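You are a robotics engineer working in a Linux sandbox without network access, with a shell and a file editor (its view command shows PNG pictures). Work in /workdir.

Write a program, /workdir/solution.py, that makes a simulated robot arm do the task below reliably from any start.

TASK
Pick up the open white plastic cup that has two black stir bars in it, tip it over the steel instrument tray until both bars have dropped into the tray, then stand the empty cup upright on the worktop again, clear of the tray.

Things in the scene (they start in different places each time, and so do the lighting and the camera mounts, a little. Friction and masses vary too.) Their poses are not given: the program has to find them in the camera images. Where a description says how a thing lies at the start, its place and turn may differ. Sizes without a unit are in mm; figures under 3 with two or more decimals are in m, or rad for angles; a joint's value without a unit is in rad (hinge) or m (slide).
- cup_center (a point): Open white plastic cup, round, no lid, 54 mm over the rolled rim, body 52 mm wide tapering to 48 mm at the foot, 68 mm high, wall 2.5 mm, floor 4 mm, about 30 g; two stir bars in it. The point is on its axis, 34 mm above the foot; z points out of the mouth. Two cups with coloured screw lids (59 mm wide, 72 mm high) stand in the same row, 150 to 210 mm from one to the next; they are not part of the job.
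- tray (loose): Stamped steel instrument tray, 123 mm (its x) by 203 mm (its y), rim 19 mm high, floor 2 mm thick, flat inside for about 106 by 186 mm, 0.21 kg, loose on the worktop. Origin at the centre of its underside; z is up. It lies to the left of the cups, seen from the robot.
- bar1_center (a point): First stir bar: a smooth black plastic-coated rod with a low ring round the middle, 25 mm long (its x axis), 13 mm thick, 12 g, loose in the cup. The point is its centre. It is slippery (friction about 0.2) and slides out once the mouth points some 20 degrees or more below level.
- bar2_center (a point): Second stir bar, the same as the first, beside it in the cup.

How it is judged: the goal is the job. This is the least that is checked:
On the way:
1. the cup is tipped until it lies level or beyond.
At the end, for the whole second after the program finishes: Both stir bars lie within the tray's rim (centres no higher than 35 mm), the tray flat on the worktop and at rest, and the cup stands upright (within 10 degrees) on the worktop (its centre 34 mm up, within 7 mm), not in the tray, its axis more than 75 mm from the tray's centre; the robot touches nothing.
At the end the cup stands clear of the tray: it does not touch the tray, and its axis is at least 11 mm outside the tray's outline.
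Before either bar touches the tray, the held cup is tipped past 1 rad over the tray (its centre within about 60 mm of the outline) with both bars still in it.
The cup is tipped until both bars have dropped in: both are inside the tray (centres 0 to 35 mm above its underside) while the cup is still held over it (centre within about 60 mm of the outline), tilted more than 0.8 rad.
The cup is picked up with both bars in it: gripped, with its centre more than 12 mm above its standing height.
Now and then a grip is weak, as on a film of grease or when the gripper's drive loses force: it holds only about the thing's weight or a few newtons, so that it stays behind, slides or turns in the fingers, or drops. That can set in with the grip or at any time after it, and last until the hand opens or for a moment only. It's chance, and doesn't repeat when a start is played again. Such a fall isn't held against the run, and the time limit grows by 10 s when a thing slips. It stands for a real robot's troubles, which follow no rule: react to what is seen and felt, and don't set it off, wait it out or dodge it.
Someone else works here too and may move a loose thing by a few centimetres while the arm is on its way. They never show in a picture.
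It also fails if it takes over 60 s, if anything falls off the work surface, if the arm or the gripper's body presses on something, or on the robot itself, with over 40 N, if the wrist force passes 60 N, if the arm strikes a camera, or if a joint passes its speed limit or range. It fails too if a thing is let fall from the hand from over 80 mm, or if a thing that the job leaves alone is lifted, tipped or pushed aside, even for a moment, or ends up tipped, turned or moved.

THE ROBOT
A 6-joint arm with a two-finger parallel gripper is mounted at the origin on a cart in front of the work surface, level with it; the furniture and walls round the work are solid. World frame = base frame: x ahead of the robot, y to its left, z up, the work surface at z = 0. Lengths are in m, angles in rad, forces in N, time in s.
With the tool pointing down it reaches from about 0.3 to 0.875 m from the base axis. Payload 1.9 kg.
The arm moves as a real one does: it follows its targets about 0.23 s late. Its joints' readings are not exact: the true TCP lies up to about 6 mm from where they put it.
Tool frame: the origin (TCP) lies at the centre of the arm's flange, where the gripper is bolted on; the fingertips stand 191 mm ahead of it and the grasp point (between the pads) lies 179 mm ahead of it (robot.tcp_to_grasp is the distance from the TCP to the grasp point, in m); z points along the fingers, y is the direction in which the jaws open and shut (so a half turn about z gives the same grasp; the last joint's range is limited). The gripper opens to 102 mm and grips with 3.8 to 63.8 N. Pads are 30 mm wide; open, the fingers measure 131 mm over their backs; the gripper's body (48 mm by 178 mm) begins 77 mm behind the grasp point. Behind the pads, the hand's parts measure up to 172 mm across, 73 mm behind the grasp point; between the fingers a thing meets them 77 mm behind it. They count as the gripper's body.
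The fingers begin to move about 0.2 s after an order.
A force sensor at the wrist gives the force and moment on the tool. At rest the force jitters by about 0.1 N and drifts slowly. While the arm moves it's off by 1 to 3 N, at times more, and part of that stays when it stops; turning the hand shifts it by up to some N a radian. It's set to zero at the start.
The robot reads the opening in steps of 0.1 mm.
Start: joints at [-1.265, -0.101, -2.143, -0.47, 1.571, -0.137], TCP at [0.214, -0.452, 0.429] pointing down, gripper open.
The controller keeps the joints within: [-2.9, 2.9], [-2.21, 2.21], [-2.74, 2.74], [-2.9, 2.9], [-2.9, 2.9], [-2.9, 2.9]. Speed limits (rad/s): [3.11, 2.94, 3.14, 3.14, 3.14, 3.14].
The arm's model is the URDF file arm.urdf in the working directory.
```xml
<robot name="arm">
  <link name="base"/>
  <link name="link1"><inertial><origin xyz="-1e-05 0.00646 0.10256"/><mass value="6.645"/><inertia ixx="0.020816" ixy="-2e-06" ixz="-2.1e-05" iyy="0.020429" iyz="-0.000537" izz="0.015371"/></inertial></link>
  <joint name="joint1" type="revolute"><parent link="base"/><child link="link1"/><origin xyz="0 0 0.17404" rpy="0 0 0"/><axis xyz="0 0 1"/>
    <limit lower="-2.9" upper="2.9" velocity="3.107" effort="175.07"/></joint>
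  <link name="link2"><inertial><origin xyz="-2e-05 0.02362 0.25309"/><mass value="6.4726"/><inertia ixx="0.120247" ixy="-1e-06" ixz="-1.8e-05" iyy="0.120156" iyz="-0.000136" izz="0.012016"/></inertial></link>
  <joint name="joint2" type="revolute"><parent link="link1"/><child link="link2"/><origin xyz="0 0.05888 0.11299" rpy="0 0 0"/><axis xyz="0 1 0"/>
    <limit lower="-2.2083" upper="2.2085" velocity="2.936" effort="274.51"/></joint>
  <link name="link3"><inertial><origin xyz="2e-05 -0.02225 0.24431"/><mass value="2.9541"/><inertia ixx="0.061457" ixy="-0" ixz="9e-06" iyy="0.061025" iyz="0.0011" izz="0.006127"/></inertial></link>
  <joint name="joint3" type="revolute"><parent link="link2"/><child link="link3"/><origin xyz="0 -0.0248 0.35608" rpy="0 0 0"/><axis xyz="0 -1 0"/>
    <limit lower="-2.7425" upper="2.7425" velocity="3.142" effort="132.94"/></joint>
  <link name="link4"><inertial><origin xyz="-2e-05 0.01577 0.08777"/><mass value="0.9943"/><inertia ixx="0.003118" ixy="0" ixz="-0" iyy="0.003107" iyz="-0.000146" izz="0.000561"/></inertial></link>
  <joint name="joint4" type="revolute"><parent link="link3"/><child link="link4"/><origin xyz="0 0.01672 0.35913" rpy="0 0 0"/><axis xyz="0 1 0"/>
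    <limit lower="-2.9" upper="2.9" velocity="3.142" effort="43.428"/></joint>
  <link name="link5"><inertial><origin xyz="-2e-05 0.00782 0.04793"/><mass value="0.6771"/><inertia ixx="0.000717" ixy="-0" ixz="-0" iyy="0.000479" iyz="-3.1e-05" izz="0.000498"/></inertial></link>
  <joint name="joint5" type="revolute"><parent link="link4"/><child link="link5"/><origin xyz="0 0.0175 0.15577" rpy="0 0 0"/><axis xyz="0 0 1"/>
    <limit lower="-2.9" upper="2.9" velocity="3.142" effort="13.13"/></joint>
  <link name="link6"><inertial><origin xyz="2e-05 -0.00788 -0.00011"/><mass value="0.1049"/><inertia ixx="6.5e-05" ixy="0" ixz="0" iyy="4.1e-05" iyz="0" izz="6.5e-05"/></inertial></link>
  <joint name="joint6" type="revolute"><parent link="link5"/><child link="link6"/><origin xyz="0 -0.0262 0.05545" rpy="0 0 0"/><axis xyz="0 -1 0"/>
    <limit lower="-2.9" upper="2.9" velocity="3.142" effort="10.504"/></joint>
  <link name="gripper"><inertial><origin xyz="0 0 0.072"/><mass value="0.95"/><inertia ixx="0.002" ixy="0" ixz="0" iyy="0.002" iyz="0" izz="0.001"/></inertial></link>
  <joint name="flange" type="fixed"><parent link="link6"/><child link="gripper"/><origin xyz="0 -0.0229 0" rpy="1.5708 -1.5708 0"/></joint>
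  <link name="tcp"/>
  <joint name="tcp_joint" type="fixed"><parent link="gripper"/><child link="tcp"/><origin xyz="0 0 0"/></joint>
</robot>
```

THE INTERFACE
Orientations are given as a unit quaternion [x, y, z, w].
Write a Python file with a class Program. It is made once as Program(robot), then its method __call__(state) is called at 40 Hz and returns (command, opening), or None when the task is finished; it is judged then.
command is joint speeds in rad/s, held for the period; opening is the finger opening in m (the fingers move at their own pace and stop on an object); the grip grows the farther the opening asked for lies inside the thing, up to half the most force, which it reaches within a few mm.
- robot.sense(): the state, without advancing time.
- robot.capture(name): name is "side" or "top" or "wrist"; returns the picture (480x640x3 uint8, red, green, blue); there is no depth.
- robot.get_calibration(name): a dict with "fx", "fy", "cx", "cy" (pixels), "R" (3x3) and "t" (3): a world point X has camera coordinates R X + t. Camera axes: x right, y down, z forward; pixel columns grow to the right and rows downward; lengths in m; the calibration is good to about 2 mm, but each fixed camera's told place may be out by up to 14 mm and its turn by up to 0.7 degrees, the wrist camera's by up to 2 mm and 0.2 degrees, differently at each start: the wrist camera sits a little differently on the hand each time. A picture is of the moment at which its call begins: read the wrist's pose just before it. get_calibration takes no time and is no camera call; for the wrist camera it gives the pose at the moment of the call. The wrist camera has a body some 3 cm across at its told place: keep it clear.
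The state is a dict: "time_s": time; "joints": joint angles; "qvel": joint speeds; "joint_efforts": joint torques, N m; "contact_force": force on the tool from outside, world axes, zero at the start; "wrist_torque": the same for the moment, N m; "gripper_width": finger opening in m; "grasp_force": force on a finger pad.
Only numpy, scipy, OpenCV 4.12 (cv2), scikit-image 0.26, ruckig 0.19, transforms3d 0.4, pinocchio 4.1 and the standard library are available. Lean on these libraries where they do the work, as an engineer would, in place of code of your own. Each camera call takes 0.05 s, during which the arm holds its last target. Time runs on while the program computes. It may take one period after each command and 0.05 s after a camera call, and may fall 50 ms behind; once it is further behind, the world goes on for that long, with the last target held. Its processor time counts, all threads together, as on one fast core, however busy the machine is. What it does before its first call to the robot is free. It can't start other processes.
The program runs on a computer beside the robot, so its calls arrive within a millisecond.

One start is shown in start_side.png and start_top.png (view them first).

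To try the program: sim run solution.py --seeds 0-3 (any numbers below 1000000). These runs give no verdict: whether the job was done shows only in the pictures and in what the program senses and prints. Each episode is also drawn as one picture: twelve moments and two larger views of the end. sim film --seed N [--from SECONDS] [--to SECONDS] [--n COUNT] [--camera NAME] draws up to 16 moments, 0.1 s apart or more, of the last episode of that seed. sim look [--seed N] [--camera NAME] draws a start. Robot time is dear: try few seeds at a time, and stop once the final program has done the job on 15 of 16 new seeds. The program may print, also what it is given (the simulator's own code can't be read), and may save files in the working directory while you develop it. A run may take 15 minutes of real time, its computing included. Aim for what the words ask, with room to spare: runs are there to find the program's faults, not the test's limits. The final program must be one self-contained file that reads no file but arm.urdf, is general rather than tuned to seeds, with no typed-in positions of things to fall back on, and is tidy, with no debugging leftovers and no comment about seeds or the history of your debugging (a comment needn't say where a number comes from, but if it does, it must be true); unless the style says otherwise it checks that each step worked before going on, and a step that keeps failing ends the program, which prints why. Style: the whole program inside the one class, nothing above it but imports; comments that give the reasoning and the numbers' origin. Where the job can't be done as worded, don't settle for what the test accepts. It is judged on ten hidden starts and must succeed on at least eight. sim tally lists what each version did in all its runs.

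View /workdir/start_side.png

View /workdir/start_top.png

```bash
cd /workdir; ls -la; sim --help; cat arm.urdf | head -50; nproc; python -V
```

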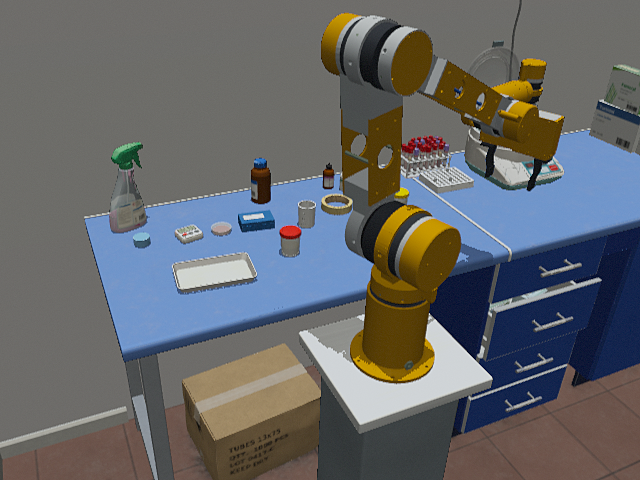

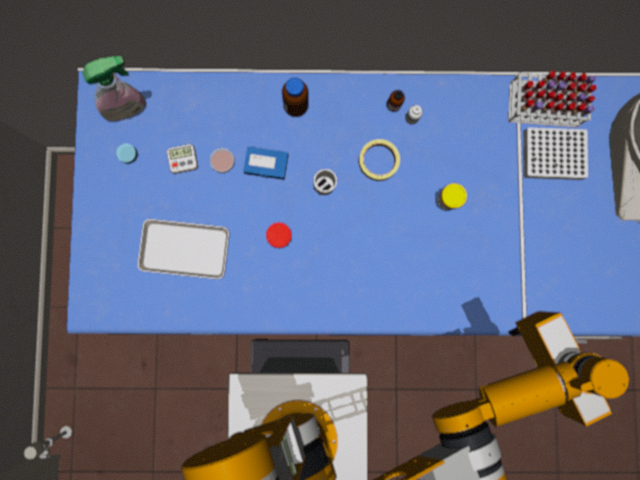

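```text
total 932
drwxr-xr-x  3 agent agent   4096 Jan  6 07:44 .
drwxr-xr-x 23 root  root    4096 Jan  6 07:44 ..
-rw-r--r--  1 agent agent   3049 Jan  1  1970 arm.urdf
drwxr-xr-x  2 agent agent   4096 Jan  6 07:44 pics
-rw-r--r--  1 agent agent 464907 Jan  1  1970 start_side.png
-rw-r--r--  1 agent agent 467897 Jan  1  1970 start_top.png
usage: sim [-h] {run,look,film,tally} ...

positional arguments:
  {run,look,film,tally}

options:
  -h, --help            show this help message and exit
<robot name="arm">
  <link name="base"/>
  <link name="link1"><inertial><origin xyz="-1e-05 0.00646 0.10256"/><mass value="6.645"/><inertia ixx="0.020816" ixy="-2e-06" ixz="-2.1e-05" iyy="0.020429" iyz="-0.000537" izz="0.015371"/></inertial></link>
  <joint name="joint1" type="revolute"><parent link="base"/><child link="link1"/><origin xyz="0 0 0.17404" rpy="0 0 0"/><axis xyz="0 0 1"/>
    <limit lower="-2.9" upper="2.9" velocity="3.107" effort="175.07"/></joint>
  <link name="link2"><inertial><origin xyz="-2e-05 0.02362 0.25309"/><mass value="6.4726"/><inertia ixx="0.120247" ixy="-1e-06" ixz="-1.8e-05" iyy="0.120156" iyz="-0.000136" izz="0.012016"/></inertial></link>
  <joint name="joint2" type="revolute"><parent link="link1"/><child link="link2"/><origin xyz="0 0.05888 0.11299" rpy="0 0 0"/><axis xyz="0 1 0"/>
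    <limit lower="-2.2083" upper="2.2085" velocity="2.936" effort="274.51"/></joint>
  <link name="link3"><inertial><origin xyz="2e-05 -0.02225 0.24431"/><mass value="2.9541"/><inertia ixx="0.061457" ixy="-0" ixz="9e-06" iyy="0.061025" iyz="0.0011" izz="0.006127"/></inertial></link>
  <joint name="joint3" type="revolute"><parent link="link2"/><child link="link3"/><origin xyz="0 -0.0248 0.35608" rpy="0 0 0"/><axis xyz="0 -1 0"/>
    <limit lower="-2.7425" upper="2.7425" velocity="3.142" effort="132.94"/></joint>
  <link name="link4"><inertial><origin xyz="-2e-05 0.01577 0.08777"/><mass value="0.9943"/><inertia ixx="0.003118" ixy="0" ixz="-0" iyy="0.003107" iyz="-0.000146" izz="0.000561"/></inertial></link>
  <joint name="joint4" type="revolute"><parent link="link3"/><child link="link4"/><origin xyz="0 0.01672 0.35913" rpy="0 0 0"/><axis xyz="0 1 0"/>
    <limit lower="-2.9" upper="2.9" velocity="3.142" effort="43.428"/></joint>
  <link name="link5"><inertial><origin xyz="-2e-05 0.00782 0.04793"/><mass value="0.6771"/><inertia ixx="0.000717" ixy="-0" ixz="-0" iyy="0.000479" iyz="-3.1e-05" izz="0.000498"/></inertial></link>
  <joint name="joint5" type="revolute"><parent link="link4"/><child link="link5"/><origin xyz="0 0.0175 0.15577" rpy="0 0 0"/><axis xyz="0 0 1"/>
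    <limit lower="-2.9" upper="2.9" velocity="3.142" effort="13.13"/></joint>
  <link name="link6"><inertial><origin xyz="2e-05 -0.00788 -0.00011"/><mass value="0.1049"/><inertia ixx="6.5e-05" ixy="0" ixz="0" iyy="4.1e-05" iyz="0" izz="6.5e-05"/></inertial></link>
  <joint name="joint6" type="revolute"><parent link="link5"/><child link="link6"/><origin xyz="0 -0.0262 0.05545" rpy="0 0 0"/><axis xyz="0 -1 0"/>
    <limit lower="-2.9" upper="2.9" velocity="3.142" effort="10.504"/></joint>
  <link name="gripper"><inertial><origin xyz="0 0 0.072"/><mass value="0.95"/><inertia ixx="0.002" ixy="0" ixz="0" iyy="0.002" iyz="0" izz="0.001"/></inertial></link>
  <joint name="flange" type="fixed"><parent link="link6"/><child link="gripper"/><origin xyz="0 -0.0229 0" rpy="1.5708 -1.5708 0"/></joint>
  <link name="tcp"/>
  <joint name="tcp_joint" type="fixed"><parent link="gripper"/><child link="tcp"/><origin xyz="0 0 0"/></joint>
</robot>4
Python 3.13.15
```

```bash
cd /workdir; for c in run look film tally; do sim $c --help; done; ls pics; for s in 0 1 2 3 4 5 6 7 8 9 10 11; do sim look --seed $s --camera top; done; sim look --seed 0 --camera wrist; sim look --seed 1
```

```text
usage: sim run [-h] [--seeds SEEDS] [--film] program

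positional arguments:
  program

options:
  -h, --help     show this help message and exit
  --seeds SEEDS
  --film
usage: sim look [-h] [--seed SEED] [--camera CAMERA]

options:
  -h, --help       show this help message and exit
  --seed SEED
  --camera CAMERA
usage: sim film [-h] [--seed SEED] [--from START] [--to STOP] [--n N]
                [--camera CAMERA]

options:
  -h, --help       show this help message and exit
  --seed SEED
  --from START
  --to STOP
  --n N
  --camera CAMERA
usage: sim tally [-h] [program]

positional arguments:
  program

options:
  -h, --help  show this help message and exit
picture: /workdir/pics/look_1.png
picture: /workdir/pics/look_2.png
picture: /workdir/pics/look_3.png
picture: /workdir/pics/look_4.png
picture: /workdir/pics/look_5.png
picture: /workdir/pics/look_6.png
picture: /workdir/pics/look_7.png
picture: /workdir/pics/look_8.png
picture: /workdir/pics/look_9.png
picture: /workdir/pics/look_10.png
picture: /workdir/pics/look_11.png
picture: /workdir/pics/look_12.png
picture: /workdir/pics/look_13.png
picture: /workdir/pics/look_14.png
```

```bash
cd /workdir; python -c "
import cv2,numpy as np
im=[cv2.imread(f'pics/look_{i}.png') for i in range(1,15)]
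print([i.shape for i in im])
cv2.imwrite('m1.png',np.vstack([np.hstack(im[i:i+3]) for i in (0,3)]))
cv2.imwrite('m2.png',np.vstack([np.hstack(im[i:i+3]) for i in (6,9)]))
"
```

View /workdir/m1.png

View /workdir/m2.png

View /workdir/pics/look_13.png

View /workdir/pics/look_14.png

```text
[(480, 640, 3), (480, 640, 3), (480, 640, 3), (480, 640, 3), (480, 640, 3), (480, 640, 3), (480, 640, 3), (480, 640, 3), (480, 640, 3), (480, 640, 3), (480, 640, 3), (480, 640, 3), (480, 640, 3), (480, 640, 3)]
```

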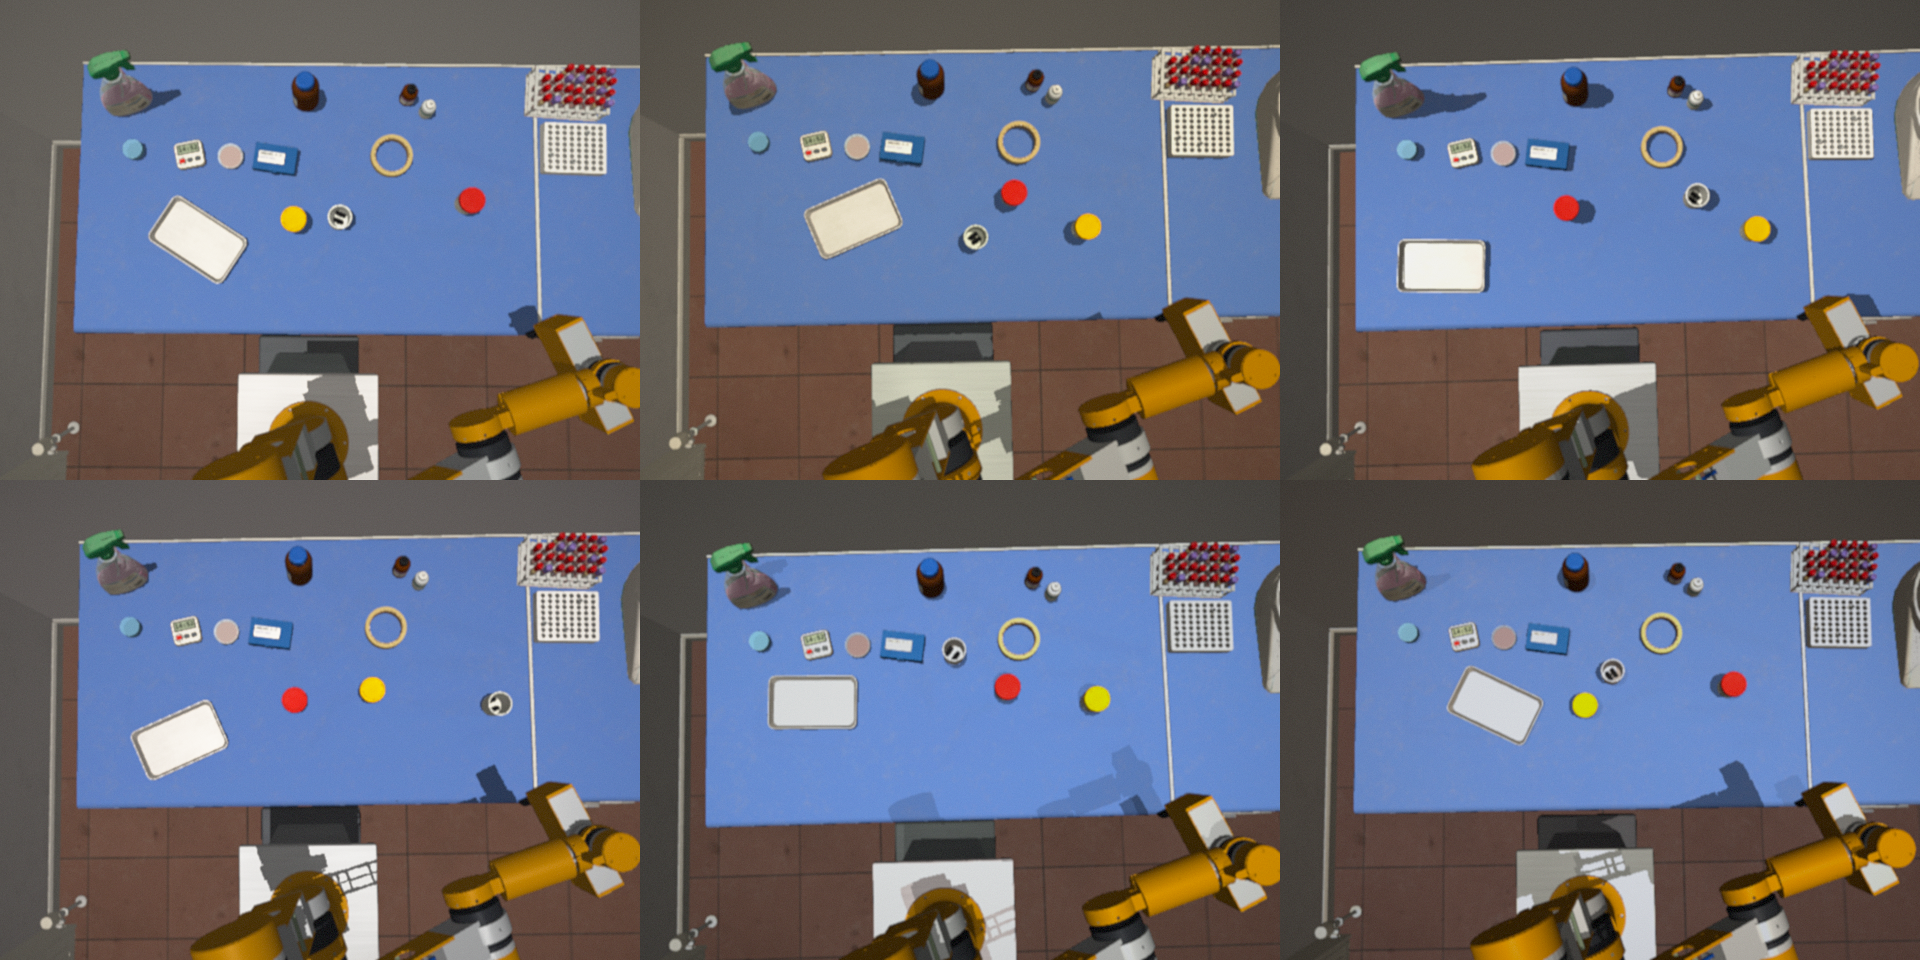

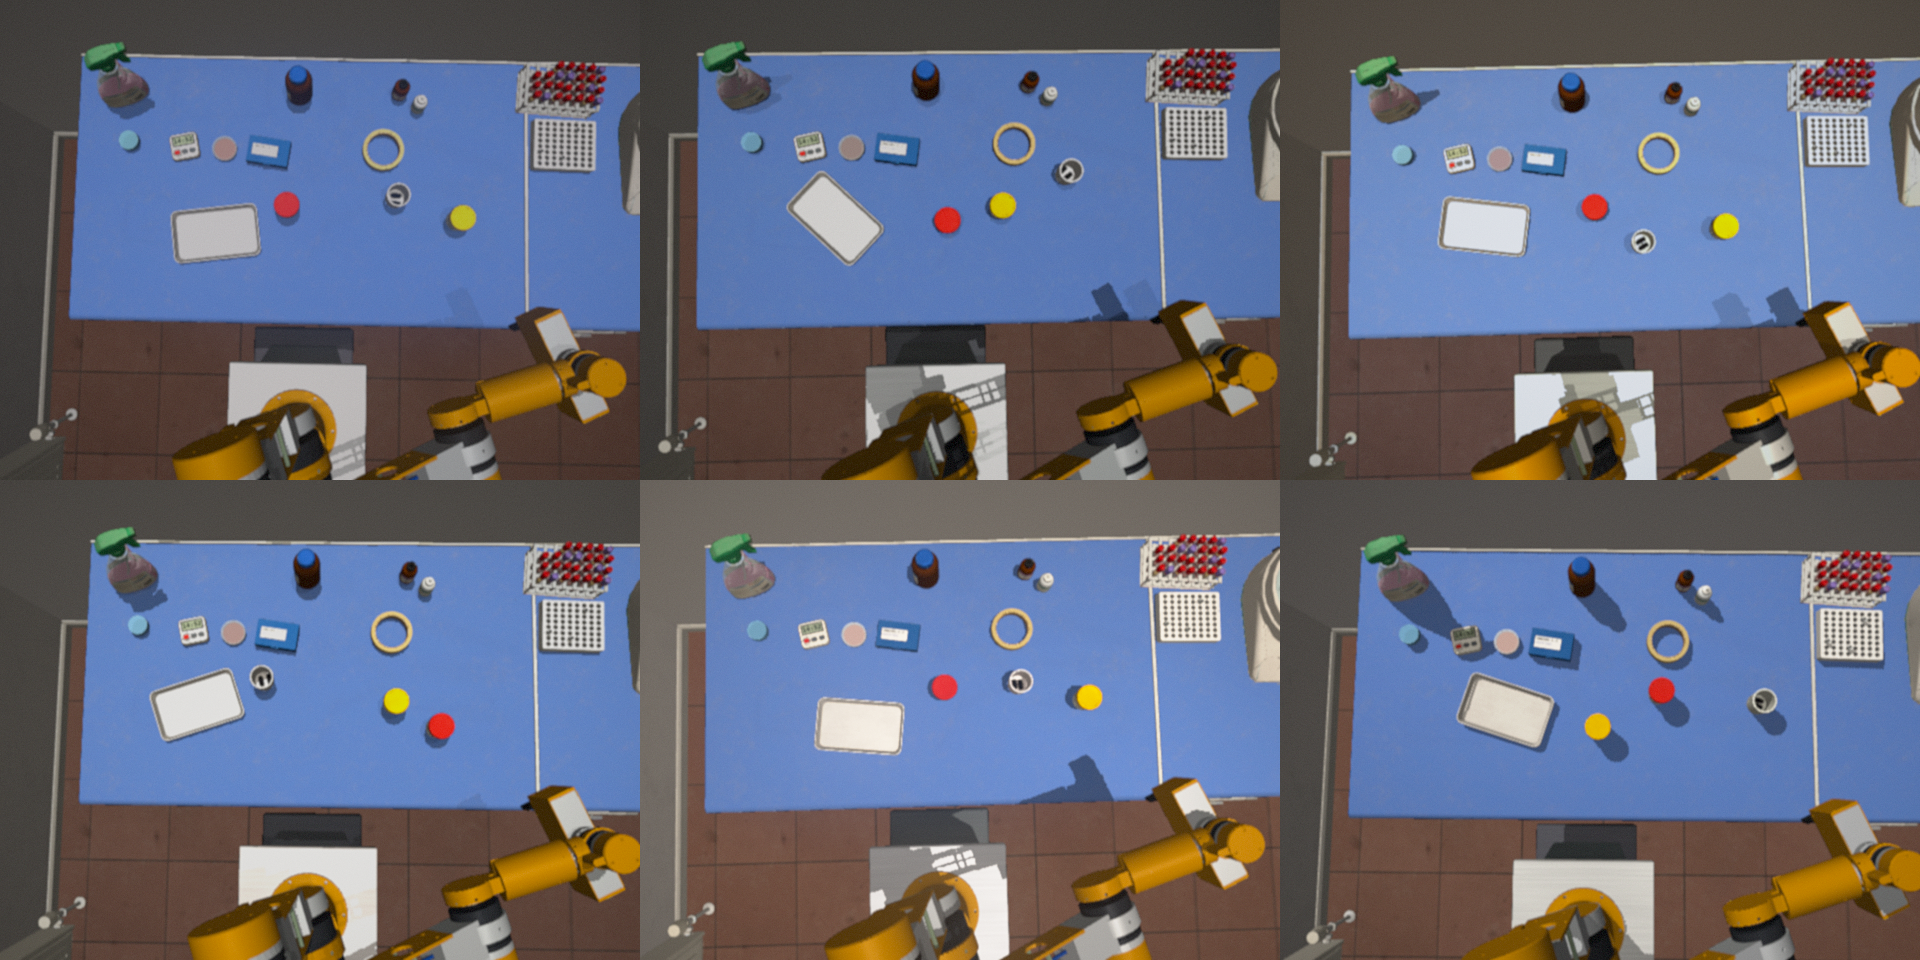

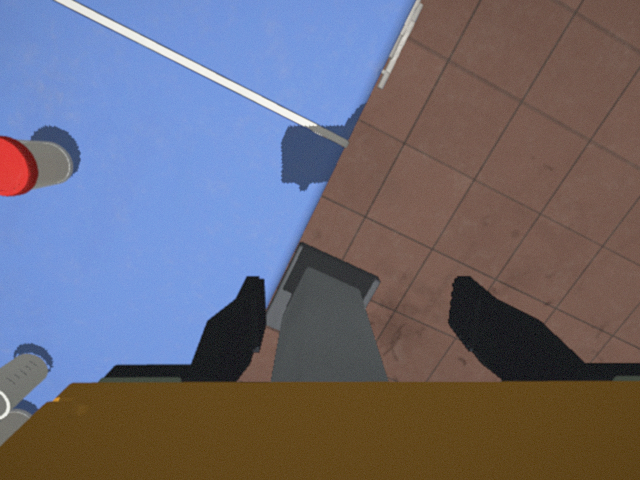

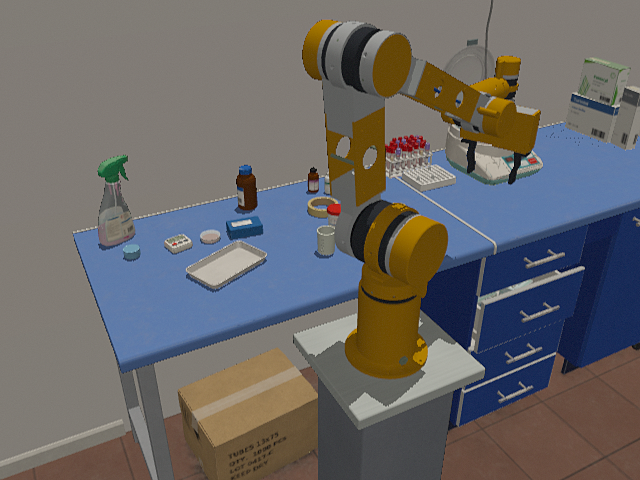

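```bash
cd /workdir; mkdir -p d; cat > probe.py <<'E'
import numpy as np, pinocchio as pin, cv2, pickle
class Program:
    def __init__(s,robot):
        s.r=robot
        m=pin.buildModelFromUrdf('arm.urdf'); d=m.createData()
        st=robot.sense(); print(st); print([a for a in dir(robot) if a[0]!='_'], robot.tcp_to_grasp)
        pin.framesForwardKinematics(m,d,np.array(st['joints'])); T=d.oMf[m.getFrameId('tcp')]
        print(T)
        np.set_printoptions(precision=4,suppress=True)
        for n in ('top','side','wrist'):
            c=robot.get_calibration(n); R=np.array(c['R']);t=np.array(c['t'])
            print(n,c['fx'],c['fy'],c['cx'],c['cy'],R,-R.T@t)
        print('in tool',T.rotation.T@R.T, T.rotation.T@(-R.T@t-T.translation))
        pickle.dump({n:(robot.capture(n),robot.get_calibration(n)) for n in ('top','side','wrist')},open('d/probe0.pkl','wb'))
    def __call__(s,st): return None
E
sim run probe.py --seeds 0; ls d
```

```text
seed 0: ran (1.45 s)
  peaks (forces smoothed over 0.04 s; joint_speed as a share of its limit): {'wrist_N': 0.02, 'joint_speed': 0.0}
  printed:
    {'time_s': 0.0, 'joints': array([-1.26500509, -0.10128647, -2.14262074, -0.46978875,  1.57079956,
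           -0.13701345]), 'qvel': array([ 4.50498607e-05, -3.04057901e-04, -1.25083599e-03, -3.54629693e-04,
           -9.48876680e-04,  1.49737374e-04]), 'joint_efforts': array([ 2.40348071e-03, -1.85998807e+01,  2.11245495e+01, -4.50154069e+00,
            7.25434518e-04,  1.34610575e-03]), 'contact_force': array([0., 0., 0.]), 'wrist_torque': array([-8.01815352e-05, -1.12817982e-03,  6.82447703e-04]), 'grasp_force': 0.0, 'gripper_width': 0.102009}
    ['MotionError', 'capture', 'get_calibration', 'sense', 'tcp_to_grasp'] 0.1794
      R =
        0.428472    -0.903555 -0.000219144
       -0.903555    -0.428472  0.000716986
    -0.000741734   -0.0001092           -1
      p =  0.214235 -0.451742   0.42921
    
    top 587.7048062716761 587.7048062716761 311.4090217241525 234.9383966474787 [[-0.003  -1.      0.001 ]
     [-0.9969  0.0029 -0.0782]
     [ 0.0782 -0.0012 -0.9969]] [ 0.3691 -0.0037  1.3671]
    side 619.0679792594717 619.0679792594717 310.42567939166315 239.10487809413098 [[-0.4478 -0.894  -0.0165]
     [-0.4403  0.2366 -0.8661]
     [ 0.7782 -0.3806 -0.4996]] [-0.8901  0.6216  0.8925]
    wrist 335.8997853333663 335.8997853333663 313.27995171669215 243.28577074703026 [[-0.9032 -0.4292  0.0004]
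     [-0.4116  0.8665  0.2825]
     [-0.1216  0.255  -0.9593]] [ 0.2716 -0.516   0.4104]
    in tool [[ 0.0008 -0.9595 -0.2817]
     [ 1.      0.0006  0.0007]
     [-0.0005 -0.2817  0.9595]] [ 0.0826 -0.0243  0.0187]
1 run
probe0.pkl
```

```bash
cd /workdir; for s in $(seq 12 35); do sim look --seed $s --camera top >/dev/null; done; ls pics | wc -l; python -c "
import cv2,numpy as np
ids=list(range(1,13))+list(range(15,39))
im=[cv2.imread(f'pics/look_{i}.png')[110:340,70:550] for i in ids]
cv2.imwrite('m1.png',np.vstack([np.hstack(im[i:i+4]) for i in range(12,36,4)]))
z=[cv2.resize(im[i][10:170,70:330],None,fx=3.5,fy=3.5,interpolation=cv2.INTER_CUBIC) for i in (4,9,0,11)]
cv2.imwrite('m2.png',np.vstack([np.hstack(z[:2]),np.hstack(z[2:])]))
"
```

View /workdir/m1.png

View /workdir/m2.png

```text
38
```

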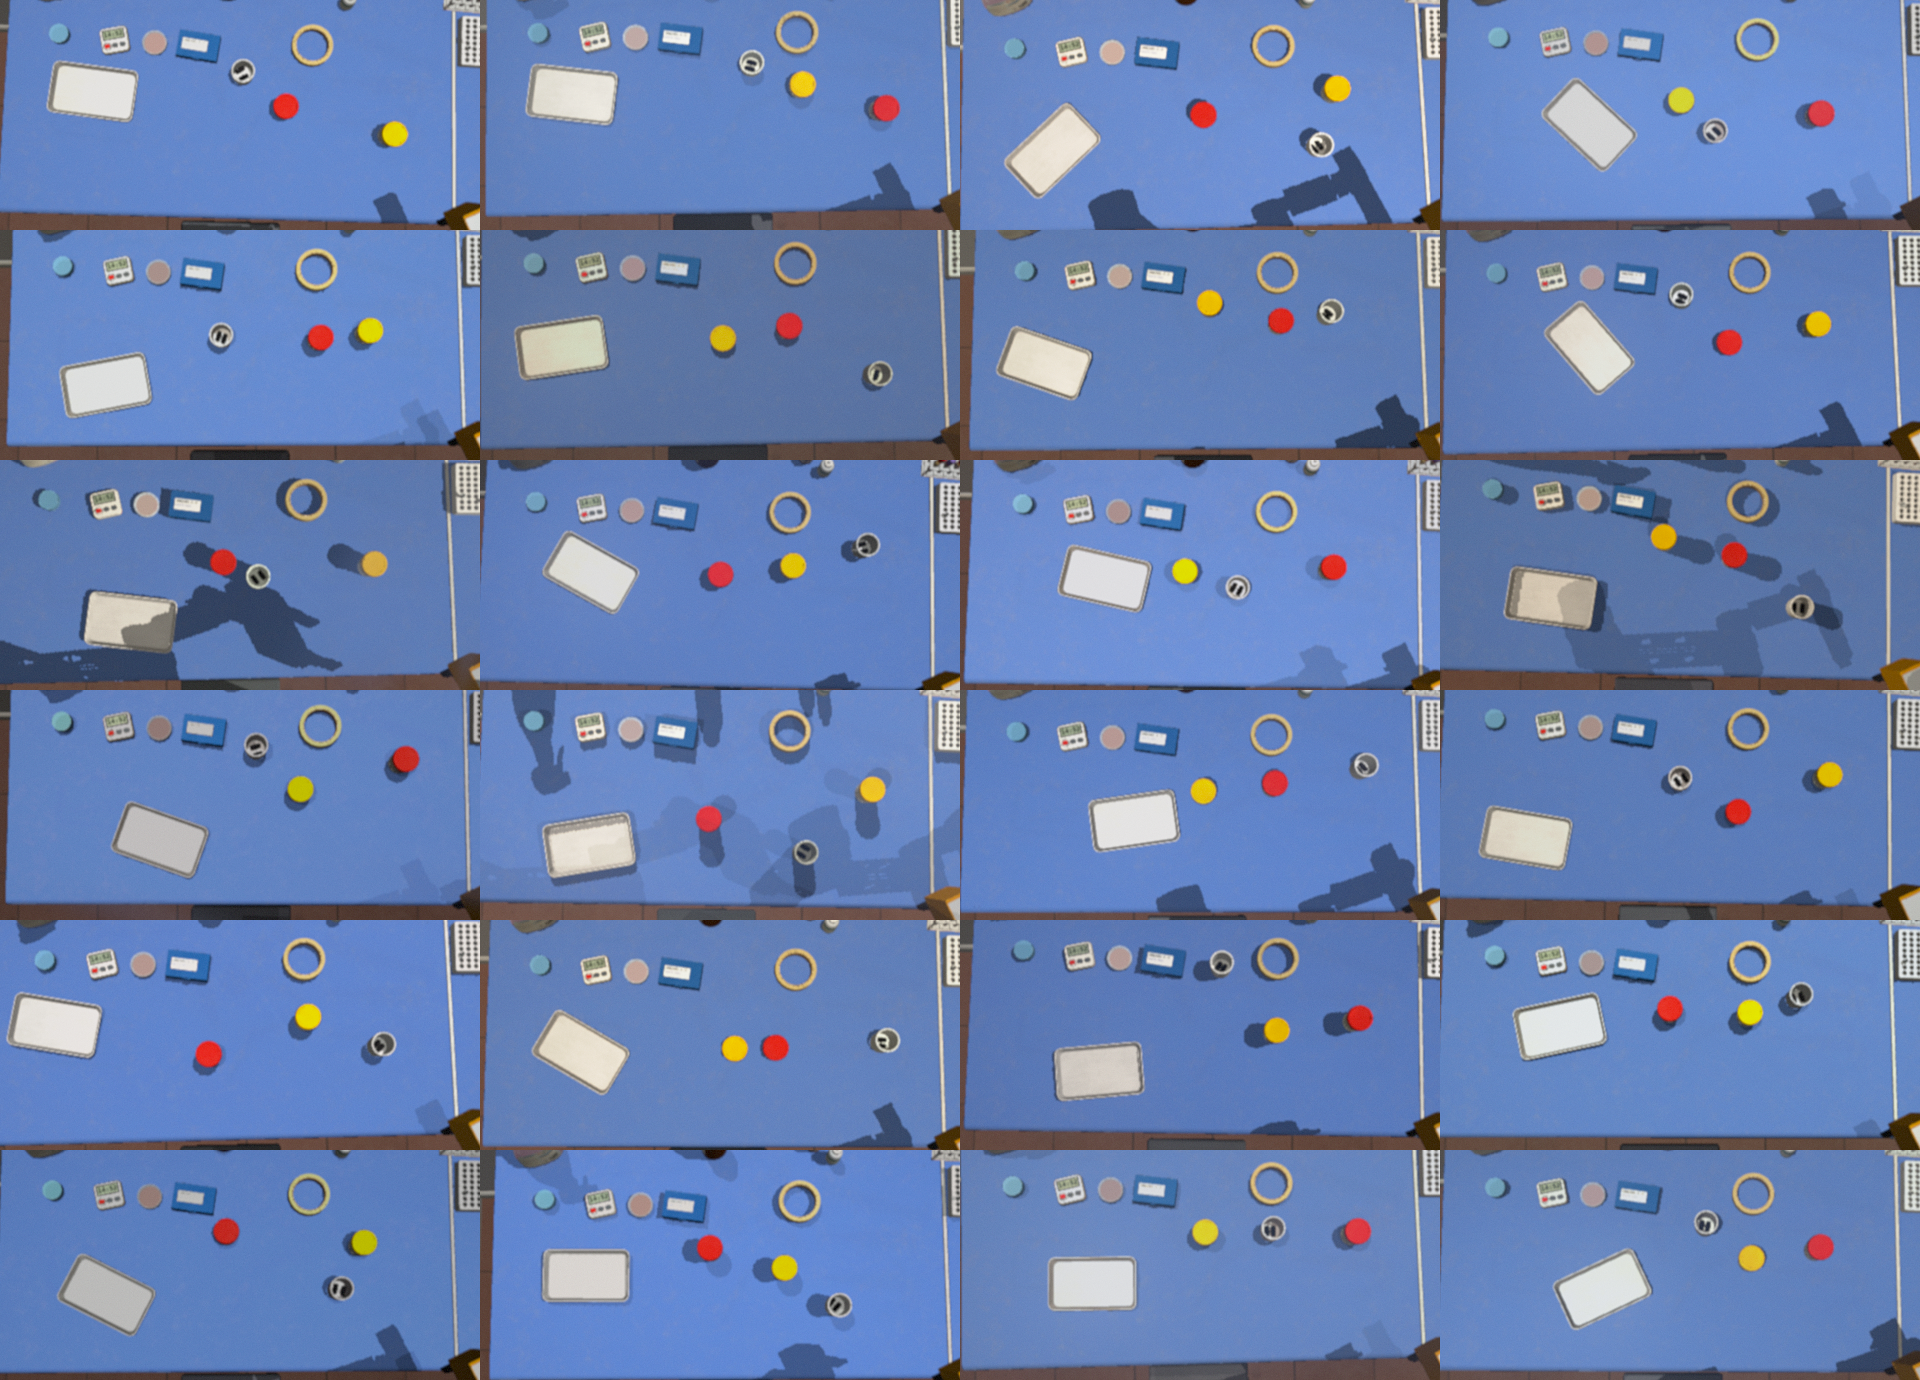

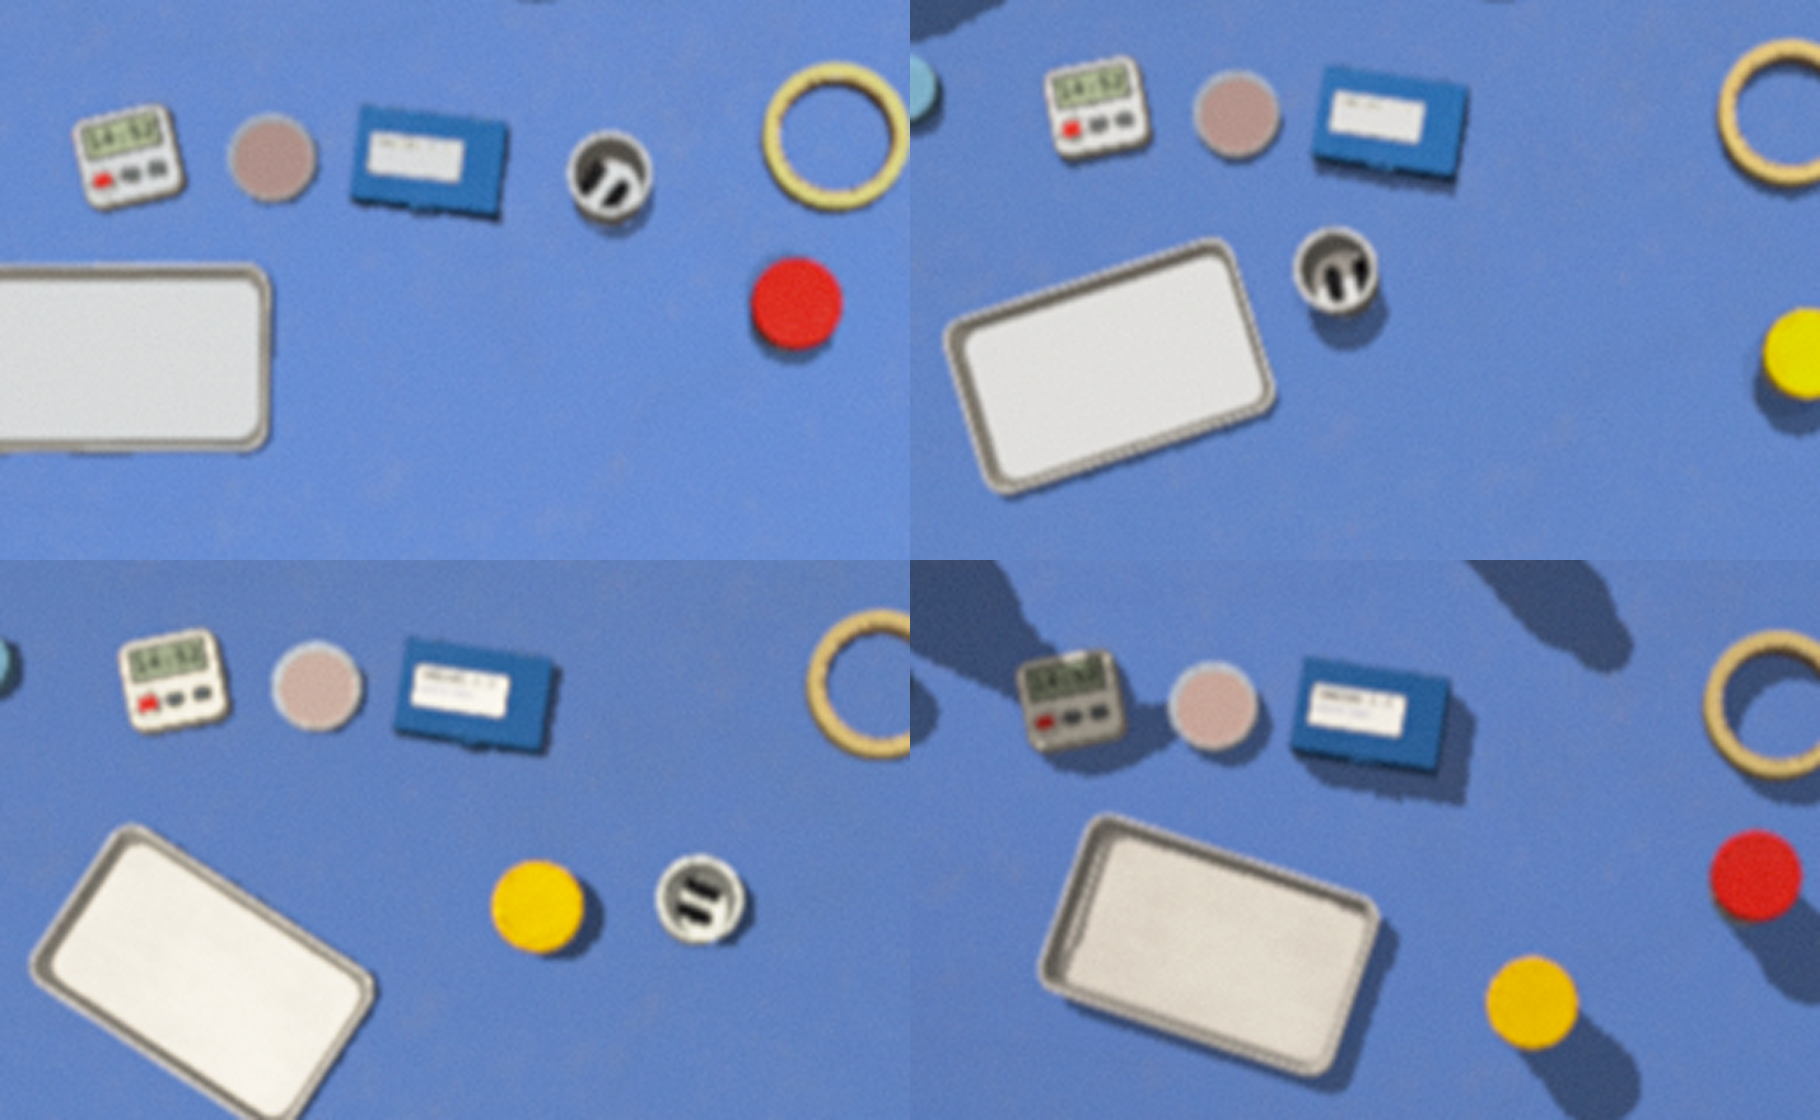

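```bash
cd /workdir; cat > seg.py <<'E'
import cv2,numpy as np
ids=list(range(1,13))+list(range(15,39))
out=[]
for i in ids:
    im=cv2.imread(f'pics/look_{i}.png')[30:340,60:540][...,::-1]
    f=cv2.GaussianBlur(im.astype(np.float32),(0,0),.8)
    s=f.sum(2)+10
    b=(f[...,2]-f[...,0])/s; g=(f[...,1]-(f[...,0]+f[...,2])/2)/s
    b0=np.median(b);g0=np.median(g)
    top=(b>.45*b0)&(b<b0+.11)&(abs(g-g0)<.03)
    pale=(b<=.45*b0)&(b>-.13)&(abs(g)<.04)
    o=np.zeros_like(im);o[top]=(90,0,0);o[pale]=255;o[~top&~pale]=(0,0,255)
    print(i,round(b0,3),round(g0,3),end=' | ')
    out.append(o)
cv2.imwrite('m1.png',cv2.resize(np.vstack([np.hstack(out[i:i+6]) for i in range(0,36,6)]),None,fx=.68,fy=.68,interpolation=cv2.INTER_AREA))
E
python seg.py
```

View /workdir/m1.png

```text
1 0.212 -0.033 | 2 0.192 -0.026 | 3 0.209 -0.032 | 4 0.218 -0.037 | 5 0.219 -0.033 | 6 0.202 -0.032 | 7 0.228 -0.039 | 8 0.223 -0.036 | 9 0.187 -0.028 | 10 0.216 -0.033 | 11 0.2 -0.034 | 12 0.217 -0.036 | 15 0.224 -0.035 | 16 0.216 -0.033 | 17 0.205 -0.034 | 18 0.213 -0.033 | 19 0.218 -0.032 | 20 0.182 -0.028 | 21 0.204 -0.03 | 22 0.212 -0.035 | 23 0.205 -0.032 | 24 0.221 -0.037 | 25 0.207 -0.035 | 26 0.194 -0.029 | 27 0.216 -0.033 | 28 0.205 -0.034 | 29 0.229 -0.038 | 30 0.218 -0.033 | 31 0.235 -0.04 | 32 0.203 -0.032 | 33 0.224 -0.038 | 34 0.213 -0.029 | 35 0.234 -0.033 | 36 0.242 -0.04 | 37 0.193 -0.03 | 38 0.205 -0.03 |
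```

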